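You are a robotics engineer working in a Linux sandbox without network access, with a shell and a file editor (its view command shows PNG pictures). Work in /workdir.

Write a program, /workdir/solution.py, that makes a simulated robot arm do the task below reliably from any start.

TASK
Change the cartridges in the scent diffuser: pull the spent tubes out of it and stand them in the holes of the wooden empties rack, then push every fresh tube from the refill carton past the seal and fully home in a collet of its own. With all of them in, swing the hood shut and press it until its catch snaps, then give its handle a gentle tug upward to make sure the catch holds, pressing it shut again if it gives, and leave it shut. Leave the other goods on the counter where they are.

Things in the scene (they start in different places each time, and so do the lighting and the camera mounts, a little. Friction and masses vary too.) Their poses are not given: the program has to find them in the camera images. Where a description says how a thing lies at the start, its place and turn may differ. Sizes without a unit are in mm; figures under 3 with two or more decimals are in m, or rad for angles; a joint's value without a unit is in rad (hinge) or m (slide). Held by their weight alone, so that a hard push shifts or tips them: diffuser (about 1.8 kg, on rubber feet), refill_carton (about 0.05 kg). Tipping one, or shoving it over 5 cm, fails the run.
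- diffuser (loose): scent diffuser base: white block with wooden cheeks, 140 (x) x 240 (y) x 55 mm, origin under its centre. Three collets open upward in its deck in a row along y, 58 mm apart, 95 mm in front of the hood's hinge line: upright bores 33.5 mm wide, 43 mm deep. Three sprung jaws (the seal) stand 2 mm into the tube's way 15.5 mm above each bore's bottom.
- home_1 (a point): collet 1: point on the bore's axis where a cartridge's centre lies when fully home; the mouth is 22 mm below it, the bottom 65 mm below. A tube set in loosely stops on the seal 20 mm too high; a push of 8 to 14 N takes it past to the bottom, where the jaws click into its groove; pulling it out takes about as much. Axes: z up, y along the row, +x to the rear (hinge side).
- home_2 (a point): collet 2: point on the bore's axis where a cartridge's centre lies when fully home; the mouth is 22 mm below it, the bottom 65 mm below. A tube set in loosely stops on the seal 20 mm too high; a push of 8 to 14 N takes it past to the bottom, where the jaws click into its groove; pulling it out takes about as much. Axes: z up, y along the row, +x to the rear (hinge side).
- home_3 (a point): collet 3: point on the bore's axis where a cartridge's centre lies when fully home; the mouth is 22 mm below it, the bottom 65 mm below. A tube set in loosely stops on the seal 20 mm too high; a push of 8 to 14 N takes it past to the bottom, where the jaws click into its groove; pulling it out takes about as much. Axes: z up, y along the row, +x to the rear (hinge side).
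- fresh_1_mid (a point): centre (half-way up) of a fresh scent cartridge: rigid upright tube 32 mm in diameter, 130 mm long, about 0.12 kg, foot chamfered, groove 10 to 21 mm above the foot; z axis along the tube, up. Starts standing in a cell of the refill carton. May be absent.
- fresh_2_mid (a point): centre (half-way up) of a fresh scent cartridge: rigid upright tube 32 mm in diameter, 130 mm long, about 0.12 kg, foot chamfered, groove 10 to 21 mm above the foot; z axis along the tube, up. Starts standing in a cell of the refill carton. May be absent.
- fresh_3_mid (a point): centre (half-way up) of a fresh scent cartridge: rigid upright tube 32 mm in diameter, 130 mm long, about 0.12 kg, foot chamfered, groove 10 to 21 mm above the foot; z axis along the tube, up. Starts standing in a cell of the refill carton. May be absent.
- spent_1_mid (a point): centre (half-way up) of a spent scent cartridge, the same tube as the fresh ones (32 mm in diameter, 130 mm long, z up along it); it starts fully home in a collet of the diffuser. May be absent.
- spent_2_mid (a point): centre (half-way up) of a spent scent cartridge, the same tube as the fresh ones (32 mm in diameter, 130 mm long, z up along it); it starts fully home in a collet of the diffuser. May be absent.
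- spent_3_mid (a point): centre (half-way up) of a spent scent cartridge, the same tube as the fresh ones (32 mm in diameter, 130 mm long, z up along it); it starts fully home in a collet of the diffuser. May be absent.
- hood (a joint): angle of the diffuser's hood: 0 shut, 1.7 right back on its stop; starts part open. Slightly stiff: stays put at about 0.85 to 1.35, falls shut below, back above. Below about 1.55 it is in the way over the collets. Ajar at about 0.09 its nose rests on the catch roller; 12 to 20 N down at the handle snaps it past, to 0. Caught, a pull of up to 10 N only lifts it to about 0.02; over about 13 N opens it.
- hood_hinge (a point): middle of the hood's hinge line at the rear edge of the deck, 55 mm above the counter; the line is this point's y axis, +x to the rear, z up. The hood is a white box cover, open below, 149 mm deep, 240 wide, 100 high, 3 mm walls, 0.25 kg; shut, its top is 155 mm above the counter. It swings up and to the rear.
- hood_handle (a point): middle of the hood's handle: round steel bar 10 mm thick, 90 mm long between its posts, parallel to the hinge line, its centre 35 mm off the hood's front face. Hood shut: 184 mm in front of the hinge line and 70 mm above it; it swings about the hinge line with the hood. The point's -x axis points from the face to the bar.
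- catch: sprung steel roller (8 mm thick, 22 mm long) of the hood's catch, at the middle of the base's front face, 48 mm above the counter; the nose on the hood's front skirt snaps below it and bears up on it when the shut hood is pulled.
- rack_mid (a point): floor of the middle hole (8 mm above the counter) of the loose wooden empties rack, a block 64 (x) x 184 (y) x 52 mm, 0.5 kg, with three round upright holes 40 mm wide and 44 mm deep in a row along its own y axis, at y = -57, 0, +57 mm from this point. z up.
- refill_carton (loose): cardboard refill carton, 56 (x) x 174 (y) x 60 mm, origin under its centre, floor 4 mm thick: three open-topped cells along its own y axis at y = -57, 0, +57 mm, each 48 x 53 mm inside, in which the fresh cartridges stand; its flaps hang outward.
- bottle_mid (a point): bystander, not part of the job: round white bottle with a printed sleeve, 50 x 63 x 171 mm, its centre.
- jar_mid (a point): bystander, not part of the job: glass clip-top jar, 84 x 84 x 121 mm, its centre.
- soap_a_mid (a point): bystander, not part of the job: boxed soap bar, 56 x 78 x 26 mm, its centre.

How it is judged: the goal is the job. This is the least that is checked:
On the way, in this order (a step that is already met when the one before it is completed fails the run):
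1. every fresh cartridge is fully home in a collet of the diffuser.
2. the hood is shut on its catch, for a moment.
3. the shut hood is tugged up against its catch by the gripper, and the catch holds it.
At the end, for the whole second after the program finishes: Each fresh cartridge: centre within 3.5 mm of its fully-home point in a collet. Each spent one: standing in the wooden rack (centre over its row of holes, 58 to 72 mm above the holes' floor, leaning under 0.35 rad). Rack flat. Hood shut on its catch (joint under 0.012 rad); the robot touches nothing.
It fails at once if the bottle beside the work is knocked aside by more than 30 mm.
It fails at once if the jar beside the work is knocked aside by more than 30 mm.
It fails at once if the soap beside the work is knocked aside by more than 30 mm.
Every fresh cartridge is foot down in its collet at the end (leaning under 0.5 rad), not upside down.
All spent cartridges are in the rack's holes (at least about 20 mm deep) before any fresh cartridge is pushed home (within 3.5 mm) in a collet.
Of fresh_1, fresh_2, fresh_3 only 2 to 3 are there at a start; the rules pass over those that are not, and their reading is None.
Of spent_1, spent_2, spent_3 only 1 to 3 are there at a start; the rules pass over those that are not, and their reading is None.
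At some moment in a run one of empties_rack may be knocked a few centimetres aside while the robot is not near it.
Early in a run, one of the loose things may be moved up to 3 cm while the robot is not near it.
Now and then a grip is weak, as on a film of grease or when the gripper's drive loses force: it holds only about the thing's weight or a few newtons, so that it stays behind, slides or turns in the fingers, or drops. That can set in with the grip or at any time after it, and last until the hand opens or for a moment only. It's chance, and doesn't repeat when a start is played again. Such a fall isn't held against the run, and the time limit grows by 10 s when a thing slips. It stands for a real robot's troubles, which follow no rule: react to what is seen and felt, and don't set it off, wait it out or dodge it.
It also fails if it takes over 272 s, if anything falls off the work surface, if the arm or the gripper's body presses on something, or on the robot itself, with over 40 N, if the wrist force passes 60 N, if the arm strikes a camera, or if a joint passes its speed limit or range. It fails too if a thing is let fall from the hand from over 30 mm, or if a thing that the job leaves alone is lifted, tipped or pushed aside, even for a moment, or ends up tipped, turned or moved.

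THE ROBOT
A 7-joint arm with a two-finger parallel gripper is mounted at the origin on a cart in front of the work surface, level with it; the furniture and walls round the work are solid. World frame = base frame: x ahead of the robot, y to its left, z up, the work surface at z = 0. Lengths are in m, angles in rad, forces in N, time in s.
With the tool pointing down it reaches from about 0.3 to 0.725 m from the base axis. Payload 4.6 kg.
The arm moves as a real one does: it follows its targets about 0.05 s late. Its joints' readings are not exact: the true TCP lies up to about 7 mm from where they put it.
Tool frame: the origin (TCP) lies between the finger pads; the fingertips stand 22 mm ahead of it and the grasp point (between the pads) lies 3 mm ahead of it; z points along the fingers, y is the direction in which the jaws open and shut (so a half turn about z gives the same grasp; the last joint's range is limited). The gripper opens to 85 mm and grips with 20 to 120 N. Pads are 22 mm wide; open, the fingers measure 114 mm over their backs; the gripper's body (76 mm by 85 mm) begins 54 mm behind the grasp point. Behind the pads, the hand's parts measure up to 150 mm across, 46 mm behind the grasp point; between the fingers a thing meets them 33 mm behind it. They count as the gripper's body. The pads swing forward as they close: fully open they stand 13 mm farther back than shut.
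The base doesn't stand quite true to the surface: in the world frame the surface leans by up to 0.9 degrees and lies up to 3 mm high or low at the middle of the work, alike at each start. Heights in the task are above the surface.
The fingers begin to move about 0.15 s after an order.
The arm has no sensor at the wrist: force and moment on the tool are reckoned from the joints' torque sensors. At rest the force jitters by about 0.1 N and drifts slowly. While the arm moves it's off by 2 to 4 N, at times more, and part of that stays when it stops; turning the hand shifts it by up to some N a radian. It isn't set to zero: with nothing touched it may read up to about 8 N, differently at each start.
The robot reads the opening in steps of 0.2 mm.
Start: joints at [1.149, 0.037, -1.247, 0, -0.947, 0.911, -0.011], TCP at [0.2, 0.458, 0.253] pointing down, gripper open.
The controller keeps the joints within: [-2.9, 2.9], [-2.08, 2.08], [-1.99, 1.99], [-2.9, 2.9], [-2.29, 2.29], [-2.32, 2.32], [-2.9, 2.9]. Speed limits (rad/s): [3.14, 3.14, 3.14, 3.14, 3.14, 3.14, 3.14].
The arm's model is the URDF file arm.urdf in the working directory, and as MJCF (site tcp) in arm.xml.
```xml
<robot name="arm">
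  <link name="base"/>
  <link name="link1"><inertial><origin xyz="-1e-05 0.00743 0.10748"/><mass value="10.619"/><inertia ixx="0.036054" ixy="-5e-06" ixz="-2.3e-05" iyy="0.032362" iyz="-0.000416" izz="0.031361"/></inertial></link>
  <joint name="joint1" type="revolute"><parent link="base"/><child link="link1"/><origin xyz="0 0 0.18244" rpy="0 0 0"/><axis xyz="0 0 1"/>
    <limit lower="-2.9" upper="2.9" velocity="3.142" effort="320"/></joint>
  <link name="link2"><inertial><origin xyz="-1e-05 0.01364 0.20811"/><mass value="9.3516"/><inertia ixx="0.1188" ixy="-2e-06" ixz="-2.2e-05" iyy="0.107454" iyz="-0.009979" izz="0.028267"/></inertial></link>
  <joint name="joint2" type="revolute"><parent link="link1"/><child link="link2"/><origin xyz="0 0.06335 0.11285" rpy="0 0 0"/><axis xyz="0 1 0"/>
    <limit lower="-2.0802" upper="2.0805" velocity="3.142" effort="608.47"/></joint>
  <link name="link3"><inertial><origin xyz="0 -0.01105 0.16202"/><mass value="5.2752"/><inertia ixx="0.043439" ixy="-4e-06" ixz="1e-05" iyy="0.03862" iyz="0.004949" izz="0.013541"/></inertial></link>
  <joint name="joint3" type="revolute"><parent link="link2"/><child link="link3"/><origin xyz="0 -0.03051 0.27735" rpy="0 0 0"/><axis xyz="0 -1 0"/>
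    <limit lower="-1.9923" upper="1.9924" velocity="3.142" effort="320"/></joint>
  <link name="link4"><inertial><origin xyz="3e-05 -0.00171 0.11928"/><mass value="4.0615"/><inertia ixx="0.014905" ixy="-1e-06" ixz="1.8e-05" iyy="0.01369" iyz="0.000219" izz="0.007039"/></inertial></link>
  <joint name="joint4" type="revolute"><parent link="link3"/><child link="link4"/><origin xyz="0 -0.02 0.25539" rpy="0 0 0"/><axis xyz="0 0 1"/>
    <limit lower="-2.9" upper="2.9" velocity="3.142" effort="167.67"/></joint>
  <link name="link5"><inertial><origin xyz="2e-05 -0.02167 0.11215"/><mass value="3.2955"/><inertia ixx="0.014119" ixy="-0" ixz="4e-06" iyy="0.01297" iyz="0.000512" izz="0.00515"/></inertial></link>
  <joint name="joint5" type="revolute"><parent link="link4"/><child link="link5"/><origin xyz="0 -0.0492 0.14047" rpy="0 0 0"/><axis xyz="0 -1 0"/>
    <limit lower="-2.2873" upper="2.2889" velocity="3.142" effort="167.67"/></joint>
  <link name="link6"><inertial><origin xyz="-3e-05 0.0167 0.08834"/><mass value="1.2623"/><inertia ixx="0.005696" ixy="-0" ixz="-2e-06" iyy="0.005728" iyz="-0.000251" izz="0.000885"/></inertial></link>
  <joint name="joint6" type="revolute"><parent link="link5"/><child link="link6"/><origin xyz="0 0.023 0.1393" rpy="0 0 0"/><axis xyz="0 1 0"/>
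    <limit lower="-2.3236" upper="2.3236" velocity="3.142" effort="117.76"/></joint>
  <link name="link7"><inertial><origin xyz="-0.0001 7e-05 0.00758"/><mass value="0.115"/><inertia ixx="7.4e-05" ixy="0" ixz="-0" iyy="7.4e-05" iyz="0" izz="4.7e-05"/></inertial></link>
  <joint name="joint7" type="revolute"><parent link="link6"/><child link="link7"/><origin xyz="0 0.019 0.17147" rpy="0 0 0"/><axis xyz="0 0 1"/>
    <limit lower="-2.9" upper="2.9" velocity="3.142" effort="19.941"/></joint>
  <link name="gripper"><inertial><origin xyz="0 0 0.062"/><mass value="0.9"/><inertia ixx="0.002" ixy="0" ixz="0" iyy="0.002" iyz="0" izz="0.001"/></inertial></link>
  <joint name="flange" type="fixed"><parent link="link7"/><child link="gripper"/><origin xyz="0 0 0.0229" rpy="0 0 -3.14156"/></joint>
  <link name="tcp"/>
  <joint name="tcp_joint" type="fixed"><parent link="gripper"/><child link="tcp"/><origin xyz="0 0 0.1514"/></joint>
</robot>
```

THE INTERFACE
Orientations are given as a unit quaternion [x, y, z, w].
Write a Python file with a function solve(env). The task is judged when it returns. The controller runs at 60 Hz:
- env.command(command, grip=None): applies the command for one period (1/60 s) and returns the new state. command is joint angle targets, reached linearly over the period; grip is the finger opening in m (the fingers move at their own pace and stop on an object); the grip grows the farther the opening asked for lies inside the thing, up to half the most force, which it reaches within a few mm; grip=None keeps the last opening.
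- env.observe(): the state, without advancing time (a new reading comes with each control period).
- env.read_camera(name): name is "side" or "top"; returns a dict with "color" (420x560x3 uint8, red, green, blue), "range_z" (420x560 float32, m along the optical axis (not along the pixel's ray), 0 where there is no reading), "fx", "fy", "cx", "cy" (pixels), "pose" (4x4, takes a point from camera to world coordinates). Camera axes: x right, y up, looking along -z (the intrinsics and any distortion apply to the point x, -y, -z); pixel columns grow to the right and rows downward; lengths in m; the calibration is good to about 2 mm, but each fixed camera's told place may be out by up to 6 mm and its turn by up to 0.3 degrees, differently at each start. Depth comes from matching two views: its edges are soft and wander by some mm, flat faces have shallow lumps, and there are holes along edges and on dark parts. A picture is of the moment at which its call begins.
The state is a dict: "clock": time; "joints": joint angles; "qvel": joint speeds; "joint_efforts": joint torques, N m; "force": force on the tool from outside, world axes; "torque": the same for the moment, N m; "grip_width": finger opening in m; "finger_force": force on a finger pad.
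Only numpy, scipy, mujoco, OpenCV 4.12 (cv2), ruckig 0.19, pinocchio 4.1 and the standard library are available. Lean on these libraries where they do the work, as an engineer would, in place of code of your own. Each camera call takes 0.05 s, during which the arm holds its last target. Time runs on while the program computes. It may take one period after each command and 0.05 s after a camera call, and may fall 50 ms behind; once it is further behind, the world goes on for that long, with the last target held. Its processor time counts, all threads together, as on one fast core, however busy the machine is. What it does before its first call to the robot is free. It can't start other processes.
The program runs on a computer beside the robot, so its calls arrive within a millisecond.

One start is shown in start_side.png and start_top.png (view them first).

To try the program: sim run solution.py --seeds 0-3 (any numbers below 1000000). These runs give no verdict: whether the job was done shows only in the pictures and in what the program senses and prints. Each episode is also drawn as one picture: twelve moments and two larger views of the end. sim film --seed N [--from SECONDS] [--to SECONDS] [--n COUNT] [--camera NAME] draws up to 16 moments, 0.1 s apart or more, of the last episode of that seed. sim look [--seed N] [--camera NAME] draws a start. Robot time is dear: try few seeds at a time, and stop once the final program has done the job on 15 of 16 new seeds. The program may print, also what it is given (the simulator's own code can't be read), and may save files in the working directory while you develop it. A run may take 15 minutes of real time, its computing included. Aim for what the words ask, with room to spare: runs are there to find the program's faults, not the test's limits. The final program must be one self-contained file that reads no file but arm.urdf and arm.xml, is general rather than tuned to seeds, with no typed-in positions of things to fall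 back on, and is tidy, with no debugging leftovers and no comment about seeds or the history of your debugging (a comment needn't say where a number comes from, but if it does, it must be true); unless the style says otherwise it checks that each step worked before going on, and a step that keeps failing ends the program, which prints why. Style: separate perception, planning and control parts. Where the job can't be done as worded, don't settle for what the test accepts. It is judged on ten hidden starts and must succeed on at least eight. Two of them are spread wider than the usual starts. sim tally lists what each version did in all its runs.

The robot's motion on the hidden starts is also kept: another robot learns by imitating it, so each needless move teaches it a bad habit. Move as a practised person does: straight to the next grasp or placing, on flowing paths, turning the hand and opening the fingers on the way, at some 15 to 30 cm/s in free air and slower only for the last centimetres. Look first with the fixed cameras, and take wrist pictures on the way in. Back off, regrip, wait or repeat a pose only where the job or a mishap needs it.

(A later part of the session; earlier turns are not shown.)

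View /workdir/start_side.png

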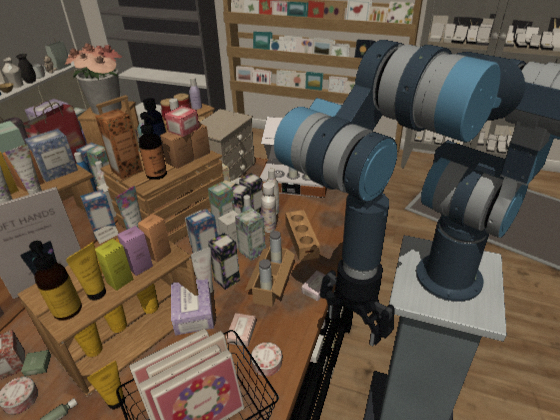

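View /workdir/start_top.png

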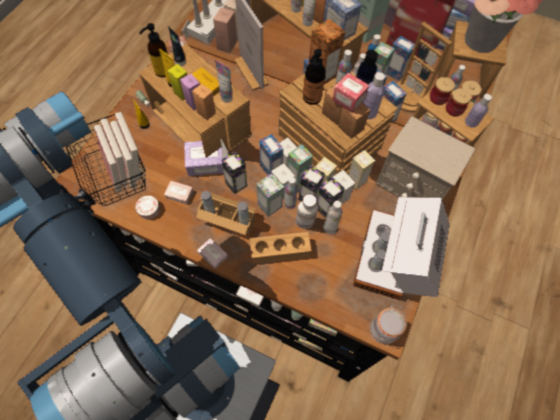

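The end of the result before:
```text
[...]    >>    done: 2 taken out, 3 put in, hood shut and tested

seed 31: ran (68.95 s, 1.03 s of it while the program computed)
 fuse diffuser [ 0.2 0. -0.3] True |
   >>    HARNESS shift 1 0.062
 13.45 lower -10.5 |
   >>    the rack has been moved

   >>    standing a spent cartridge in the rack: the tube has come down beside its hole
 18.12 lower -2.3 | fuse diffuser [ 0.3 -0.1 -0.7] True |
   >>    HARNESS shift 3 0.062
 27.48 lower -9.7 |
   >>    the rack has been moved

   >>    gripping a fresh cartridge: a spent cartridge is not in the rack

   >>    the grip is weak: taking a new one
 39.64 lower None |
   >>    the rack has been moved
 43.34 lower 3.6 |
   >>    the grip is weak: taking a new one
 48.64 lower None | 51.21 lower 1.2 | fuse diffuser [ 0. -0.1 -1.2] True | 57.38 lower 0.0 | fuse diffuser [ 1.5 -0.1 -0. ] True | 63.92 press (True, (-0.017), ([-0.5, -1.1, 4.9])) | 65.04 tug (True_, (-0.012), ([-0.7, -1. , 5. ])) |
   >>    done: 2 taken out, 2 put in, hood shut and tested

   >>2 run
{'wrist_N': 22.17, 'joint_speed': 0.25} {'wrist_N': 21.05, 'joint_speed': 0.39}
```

```bash
cd /workdir && md5sum solution.py && sim run solution.py --seeds 100-115 > log_final.txt 2>&1; cut -c1-200 log_final.txt | sed 's/(forces smoothed.*limit)//'; sim tally | tail -3
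```

```text
cef938be7f71559421e02f6e2dc864a9  solution.py
seed 100: ran (71.93 s, 0.47 s of it while the program computed)
  peaks : {'wrist_N': 23.28, 'joint_speed': 0.55}
  printed:
    the rack has been moved
    the tube landed on the rim
    the grip is weak: taking a new one
    the tube landed on the rim
    the tube landed on the rim
    done: 3 taken out, 3 put in, hood shut and tested
seed 101: ran (48.57 s, 0.43 s of it while the program computed)
  peaks : {'wrist_N': 19.15, 'joint_speed': 0.45}
  printed:
    the rack has been moved
    done: 1 taken out, 3 put in, hood shut and tested
seed 102: ran (46.33 s, 0.73 s of it while the program computed)
  peaks : {'wrist_N': 21.17, 'joint_speed': 0.46}
  printed:
    done: 1 taken out, 3 put in, hood shut and tested
seed 103: ran (57.18 s, 0.37 s of it while the program computed)
  peaks : {'wrist_N': 21.38, 'joint_speed': 0.35}
  printed:
    the grip is weak: taking a new one
    the rack has been moved
    done: 2 taken out, 3 put in, hood shut and tested
seed 104: ran (47.55 s, 0.35 s of it while the program computed)
  peaks : {'wrist_N': 21.51, 'joint_speed': 0.38}
  printed:
    the grip is weak: taking a new one
    the rack has been moved
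    done: 2 taken out, 2 put in, hood shut and tested
seed 105: ran (58.56 s, 0.69 s of it while the program computed)
  peaks : {'wrist_N': 23.31, 'joint_speed': 0.48}
  printed:
    the grip is weak: taking a new one
    the grip is weak: taking a new one
    done: 2 taken out, 3 put in, hood shut and tested
seed 106: ran (37.7 s, 0.43 s of it while the program computed)
  peaks : {'wrist_N': 20.01, 'joint_speed': 0.43}
  printed:
    done: 1 taken out, 2 put in, hood shut and tested
seed 107: ran (66.57 s, 0.4 s of it while the program computed)
  peaks : {'wrist_N': 20.89, 'joint_speed': 0.54}
  printed:
    the rack has been moved
    done: 3 taken out, 3 put in, hood shut and tested
seed 108: ran (56.86 s, 0.46 s of it while the program computed)
  peaks : {'wrist_N': 21.32, 'joint_speed': 0.46}
  printed:
    the grip is weak: taking a new one
    the grip is weak: taking a new one
    the rack has been moved
    done: 2 taken out, 3 put in, hood shut and tested
seed 109: ran (57.97 s, 0.53 s of it while the program computed)
  peaks : {'wrist_N': 20.74, 'joint_speed': 0.3}
  printed:
    the rack has been moved
    the grip is weak: taking a new one
    the grip is weak: taking a new one
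    done: 3 taken out, 2 put in, hood shut and tested
seed 110: ran (37.19 s, 0.41 s of it while the program computed)
  peaks : {'wrist_N': 23.92, 'joint_speed': 0.39}
  printed:
    done: 1 taken out, 2 put in, hood shut and tested
seed 111: ran (46.68 s, 0.52 s of it while the program computed)
  peaks : {'wrist_N': 22.3, 'joint_speed': 0.39}
  printed:
    the rack has been moved
    done: 2 taken out, 2 put in, hood shut and tested
seed 112: ran (40.55 s, 0.47 s of it while the program computed)
  peaks : {'wrist_N': 22.17, 'joint_speed': 0.38}
  printed:
    done: 1 taken out, 2 put in, hood shut and tested
seed 113: ran (65.62 s, 0.55 s of it while the program computed)
  peaks : {'wrist_N': 22.63, 'joint_speed': 0.45}
  printed:
    the rack has been moved
    the grip is weak: taking a new one
    done: 3 taken out, 3 put in, hood shut and tested
seed 114: ran (56.57 s, 0.58 s of it while the program computed)
  peaks : {'wrist_N': 22.61, 'joint_speed': 0.48}
  printed:
    the grip is weak: taking a new one
    the grip is weak: taking a new one
    done: 2 taken out, 3 put in, hood shut and tested
seed 115: ran (58.18 s, 0.32 s of it while the program computed)
  peaks : {'wrist_N': 22.45, 'joint_speed': 0.41}
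  printed:
    the rack has been moved
    done: 2 taken out, 3 put in, hood shut and tested
seed 100 drawn, picture: /workdir/pics/film_81_100.png
seed 101 drawn, picture: /workdir/pics/film_81_101.png
seed 102 drawn, picture: /workdir/pics/film_81_102.png
seed 103 drawn, picture: /workdir/pics/film_81_103.png
seed 104 drawn, picture: /workdir/pics/film_81_104.png
seed 105 drawn, picture: /workdir/pics/film_81_105.png
seed 106 drawn, picture: /workdir/pics/film_81_106.png
seed 107 drawn, picture: /workdir/pics/film_81_107.png
seed 108 drawn, picture: /workdir/pics/film_81_108.png
seed 109 drawn, picture: /workdir/pics/film_81_109.png
seed 110 drawn, picture: /workdir/pics/film_81_110.png
seed 111 drawn, picture: /workdir/pics/film_81_111.png
seed 112 drawn, picture: /workdir/pics/film_81_112.png
seed 113 drawn, picture: /workdir/pics/film_81_113.png
seed 114 drawn, picture: /workdir/pics/film_81_114.png
seed 115 drawn, picture: /workdir/pics/film_81_115.png
16 run
version 8, dev.py: 16 runs, on seeds 12-13,18-19,21-31; peak wrist force 26 N, highest fall 16 mm, largest shift of a thing to be left alone 19 mm
version 9, knock.py: 2 runs, on seeds 27,31; peak wrist force 22 N, highest fall 0 mm, largest shift of a thing to be left alone 0 mm
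version 10, solution.py as it stands: 16 runs, on seeds 100-115; peak wrist force 24 N, highest fall 0 mm, largest shift of a thing to be left alone 0 mm
```

```bash
cd /workdir && python - <<'E'
import cv2,numpy as np
for k in range(4):
    rows=[]
    for s in range(100+4*k,104+4*k):
        im=cv2.imread(f'pics/film_81_{s}.png')
        top=im[675:,:600][110:380,110:480];side=im[675:,600:][140:410,130:430]
        r=cv2.resize(np.hstack([top,side]),None,fx=1.5,fy=1.5,interpolation=cv2.INTER_CUBIC)
        cv2.putText(r,str(s),(5,25),0,.8,(0,255,255),2);rows.append(r)
    cv2.imwrite(f'pics/end{k}.png',np.vstack([np.hstack(rows[:2]),np.hstack(rows[2:])]))
E
```

View /workdir/pics/end0.png

View /workdir/pics/end1.png

View /workdir/pics/end2.png

View /workdir/pics/end3.png

View /workdir/pics/film_81_100.png

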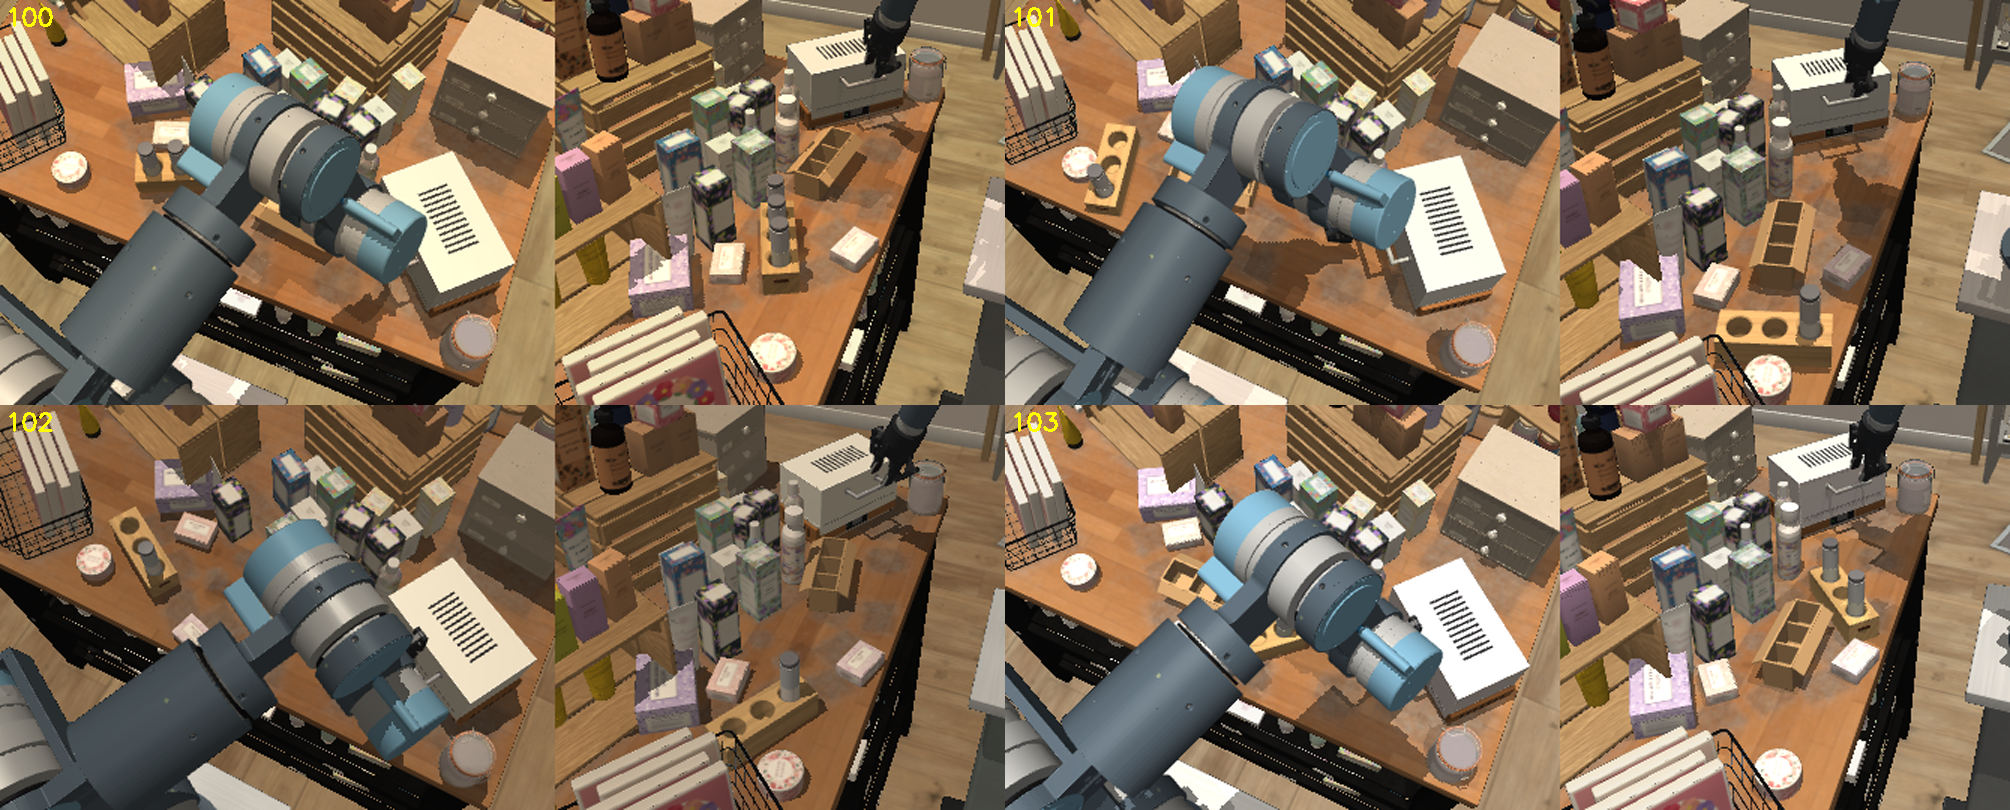

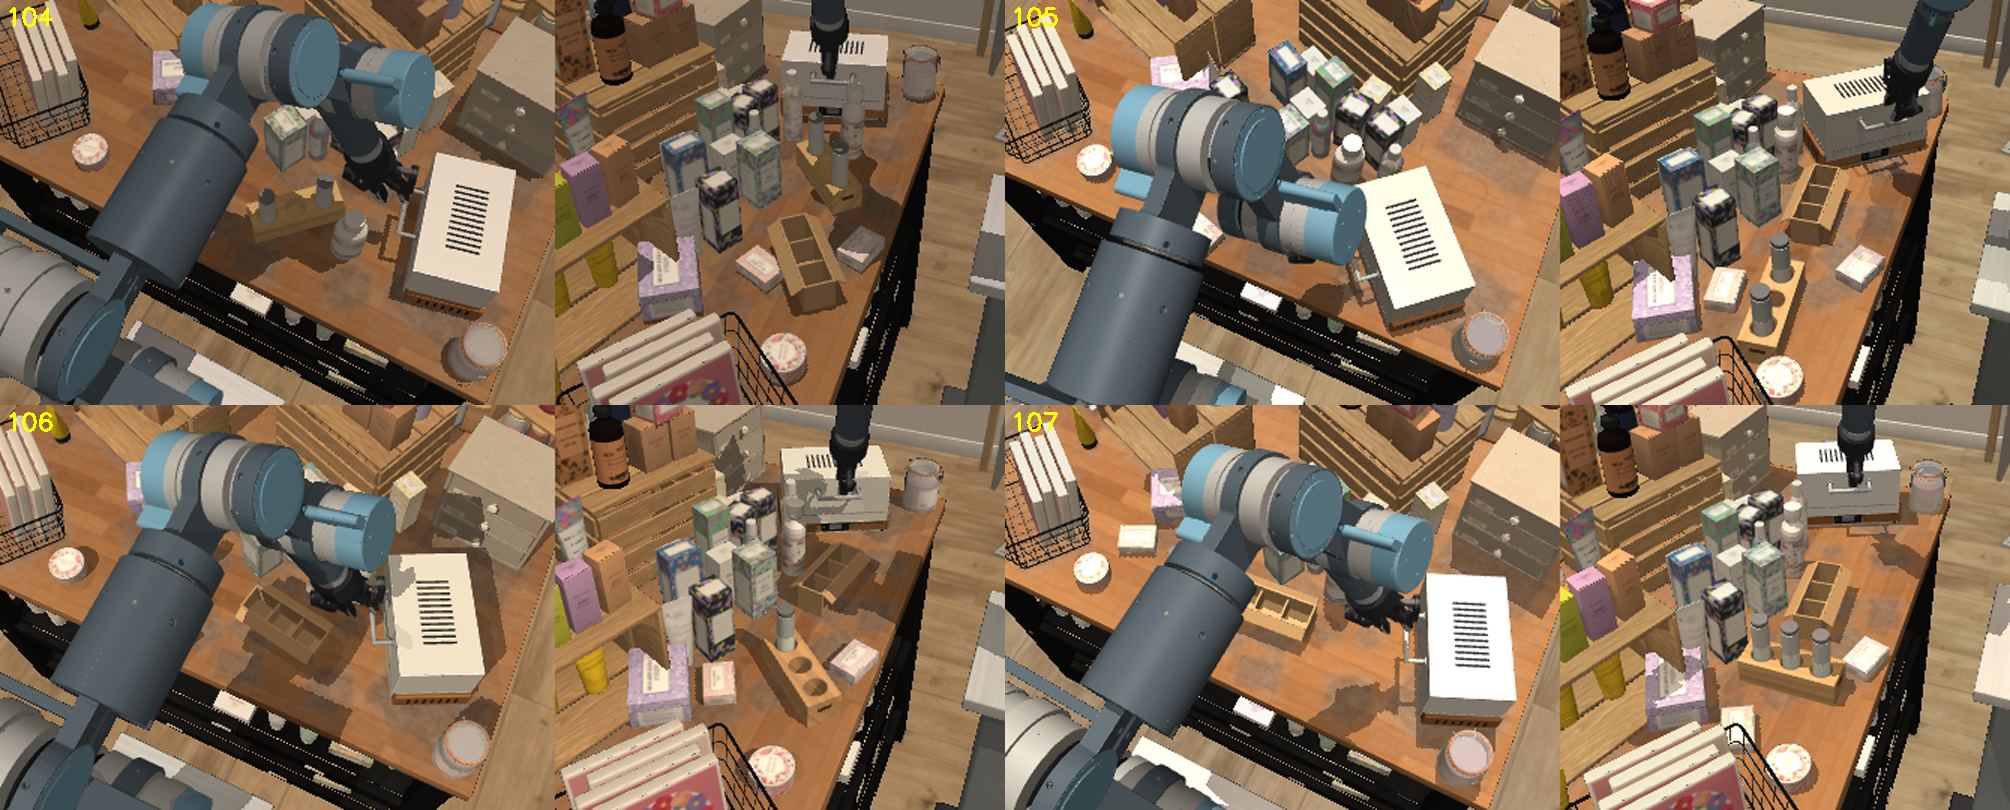

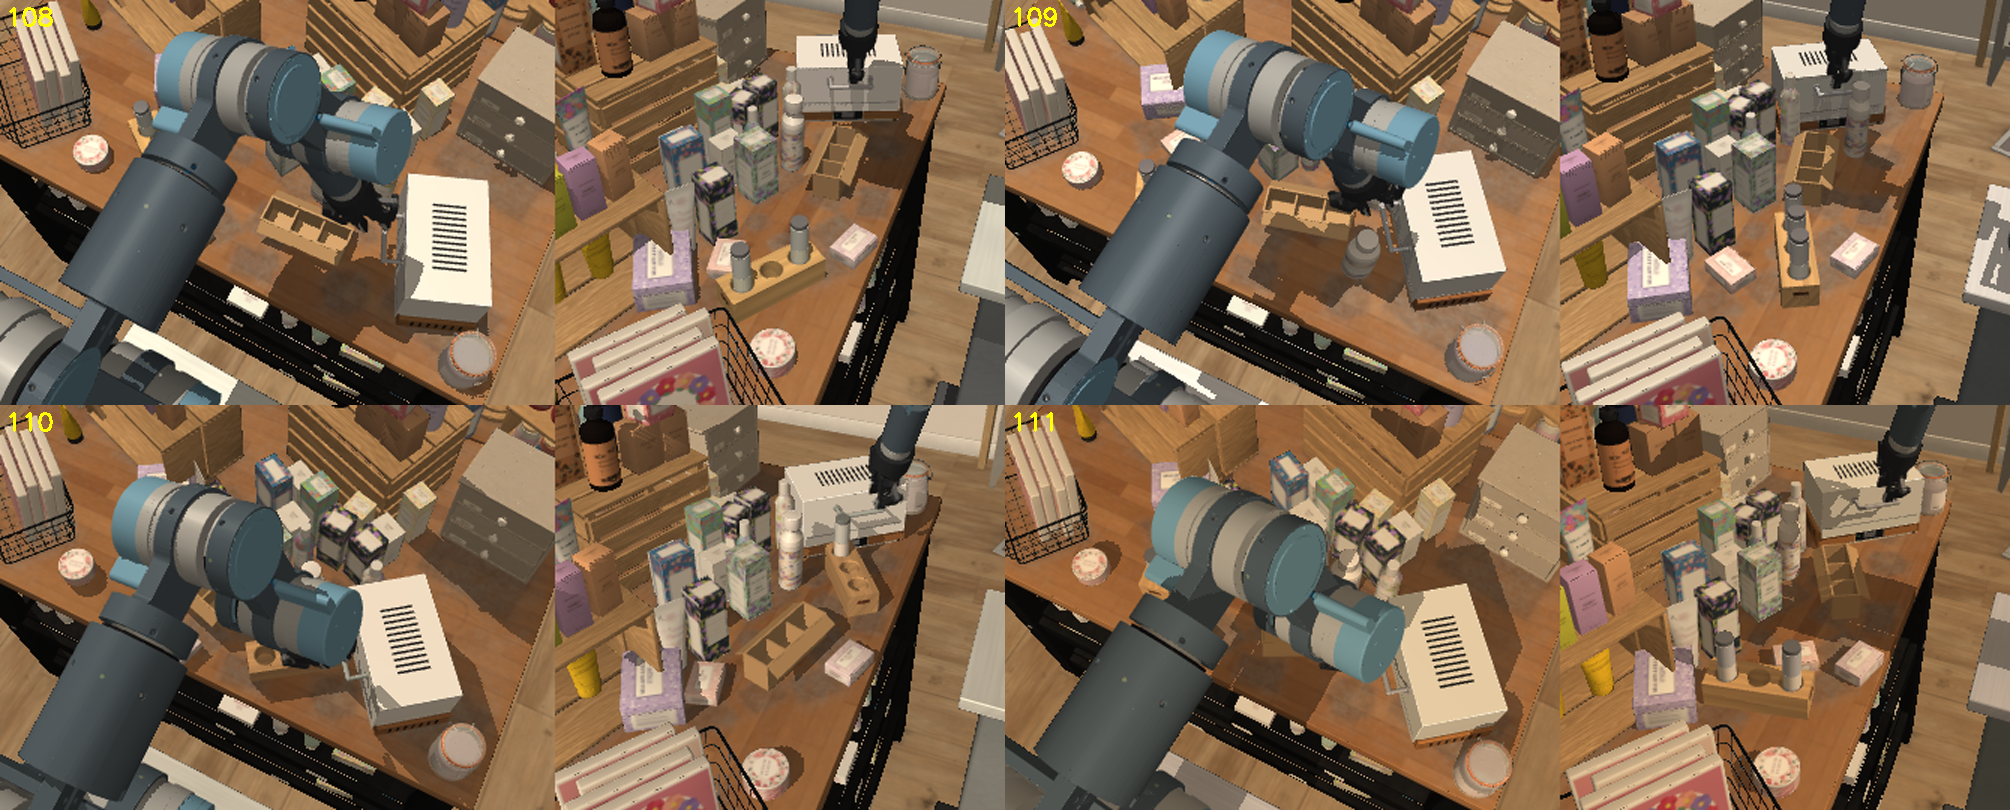

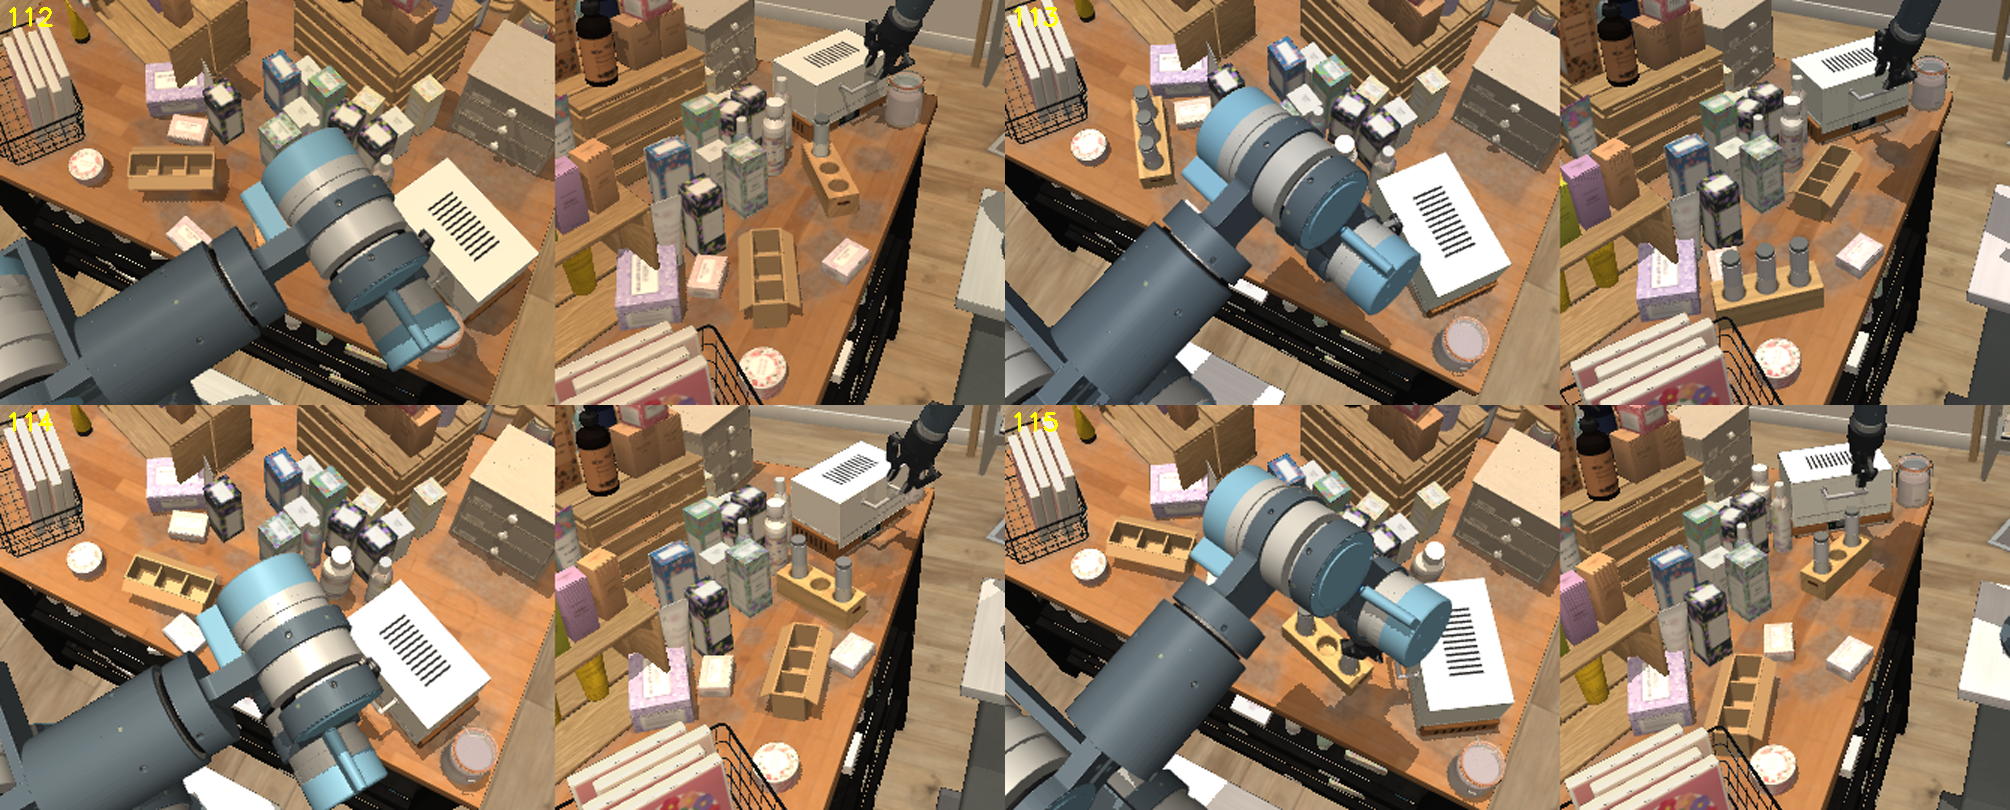

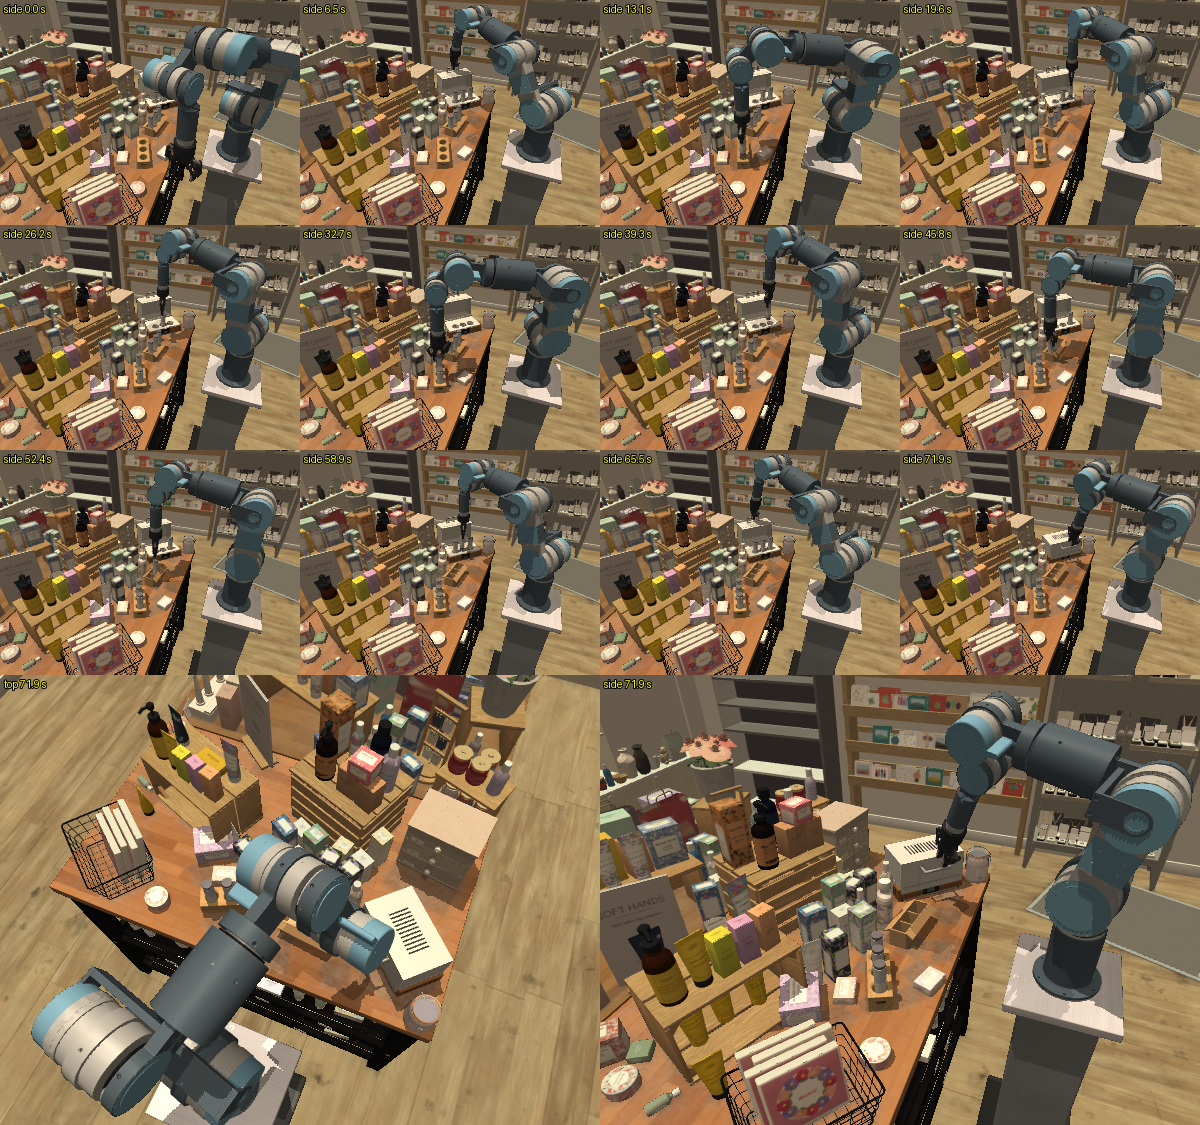

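```bash
cd /workdir && for p in 104:47.55 106:37.7 110:37.19 111:46.68 112:40.55 100:71.93; do s=${p%%:*}; T=${p##*:}; a=$(python -c "print(round($T-7.3,1))"); sim film --seed $s --from $a --to $(python -c "print(round($a+0.1,1))") --n 1 --camera side; done; ls -t pics | head -8
```

```text
picture: /workdir/pics/part_1_104.png
picture: /workdir/pics/part_2_106.png
picture: /workdir/pics/part_3_110.png
picture: /workdir/pics/part_4_111.png
picture: /workdir/pics/part_5_112.png
picture: /workdir/pics/part_6_100.png
part_6_100.png
part_5_112.png
part_4_111.png
part_3_110.png
part_2_106.png
part_1_104.png
end3.png
end2.png
```

```bash
cd /workdir && python - <<'E'
import cv2,numpy as np,glob
ims=[]
for f in ['1_104','2_106','3_110','4_111','5_112','6_100']:
    im=cv2.imread(f'pics/part_{f}.png');print(im.shape)
    h,w=im.shape[:2]
    if w/h>2: im=im[:,:int(h*4/3)];w=im.shape[1]
    c=cv2.resize(im[int(.25*h):int(.55*h),int(.42*w):int(.68*w)],(560,480),interpolation=cv2.INTER_CUBIC)
    cv2.putText(c,f[2:],(5,25),0,.8,(0,255,255),2);ims.append(c)
cv2.imwrite('pics/a.png',np.vstack([np.hstack(ims[:3]),np.hstack(ims[3:])]))
E
md5sum solution.py; grep -n -i -E "seed|debug|peek|TODO|open\(|pickle" solution.py; grep -c "grip is weak" log_final.txt; grep -c "rack has been" log_final.txt
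```

View /workdir/pics/a.png

```text
(450, 1200, 3)
(450, 1200, 3)
(450, 1200, 3)
(450, 1200, 3)
(450, 1200, 3)
(450, 1200, 3)
cef938be7f71559421e02f6e2dc864a9  solution.py
12
10
```

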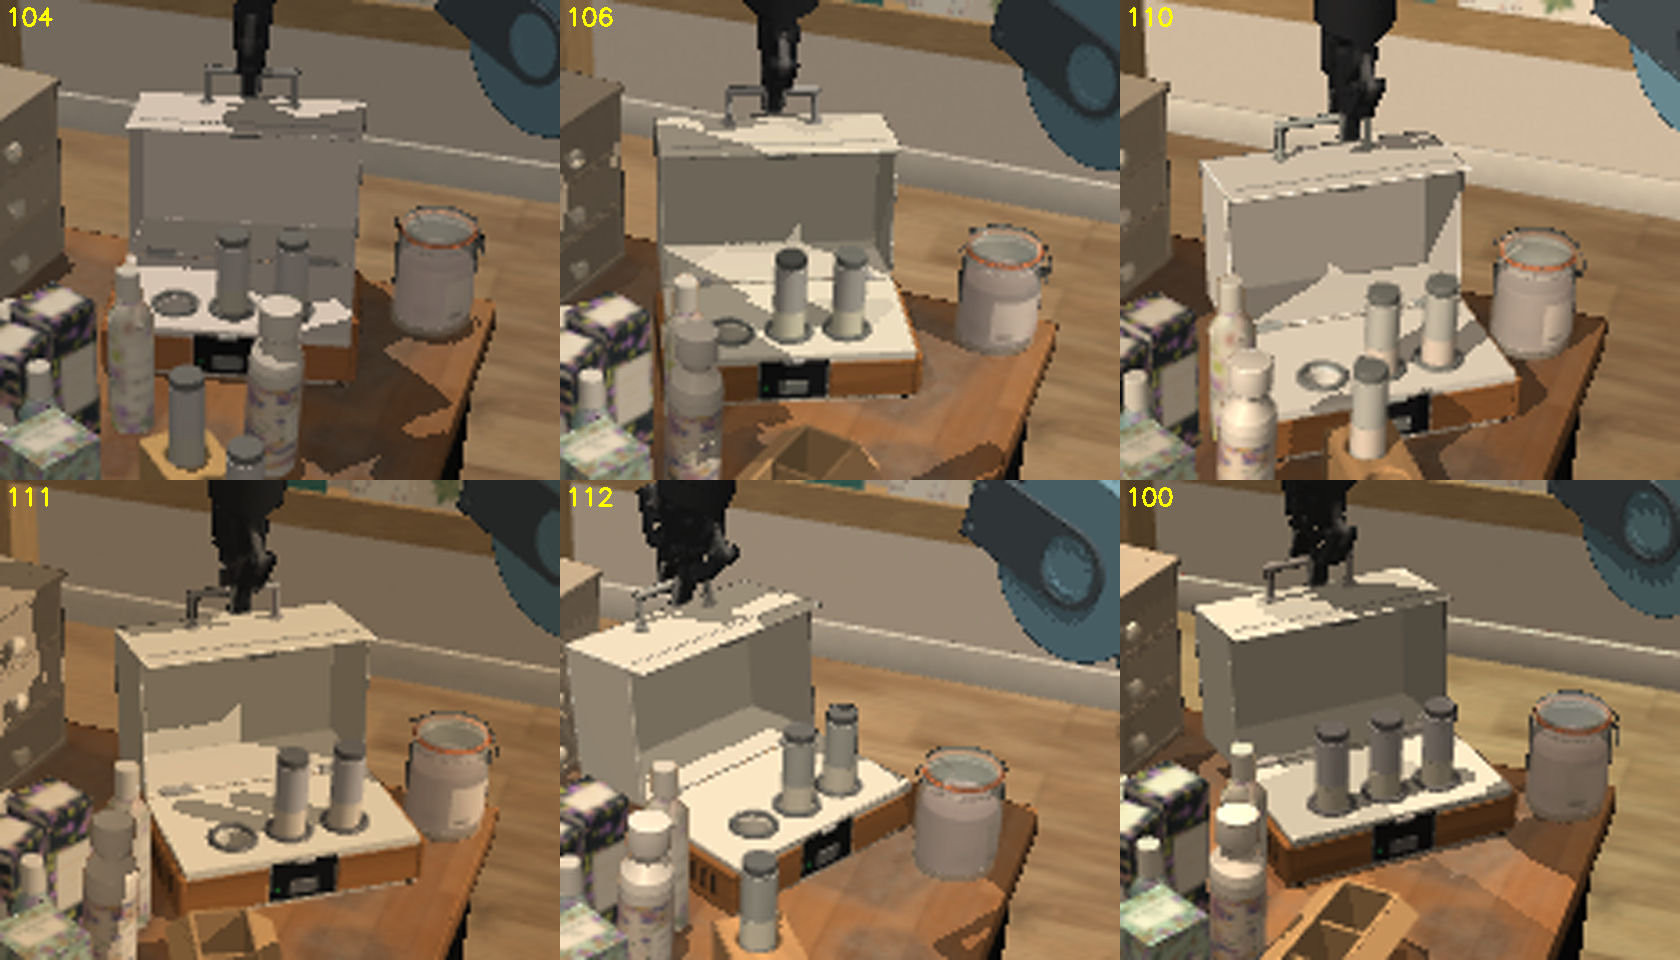

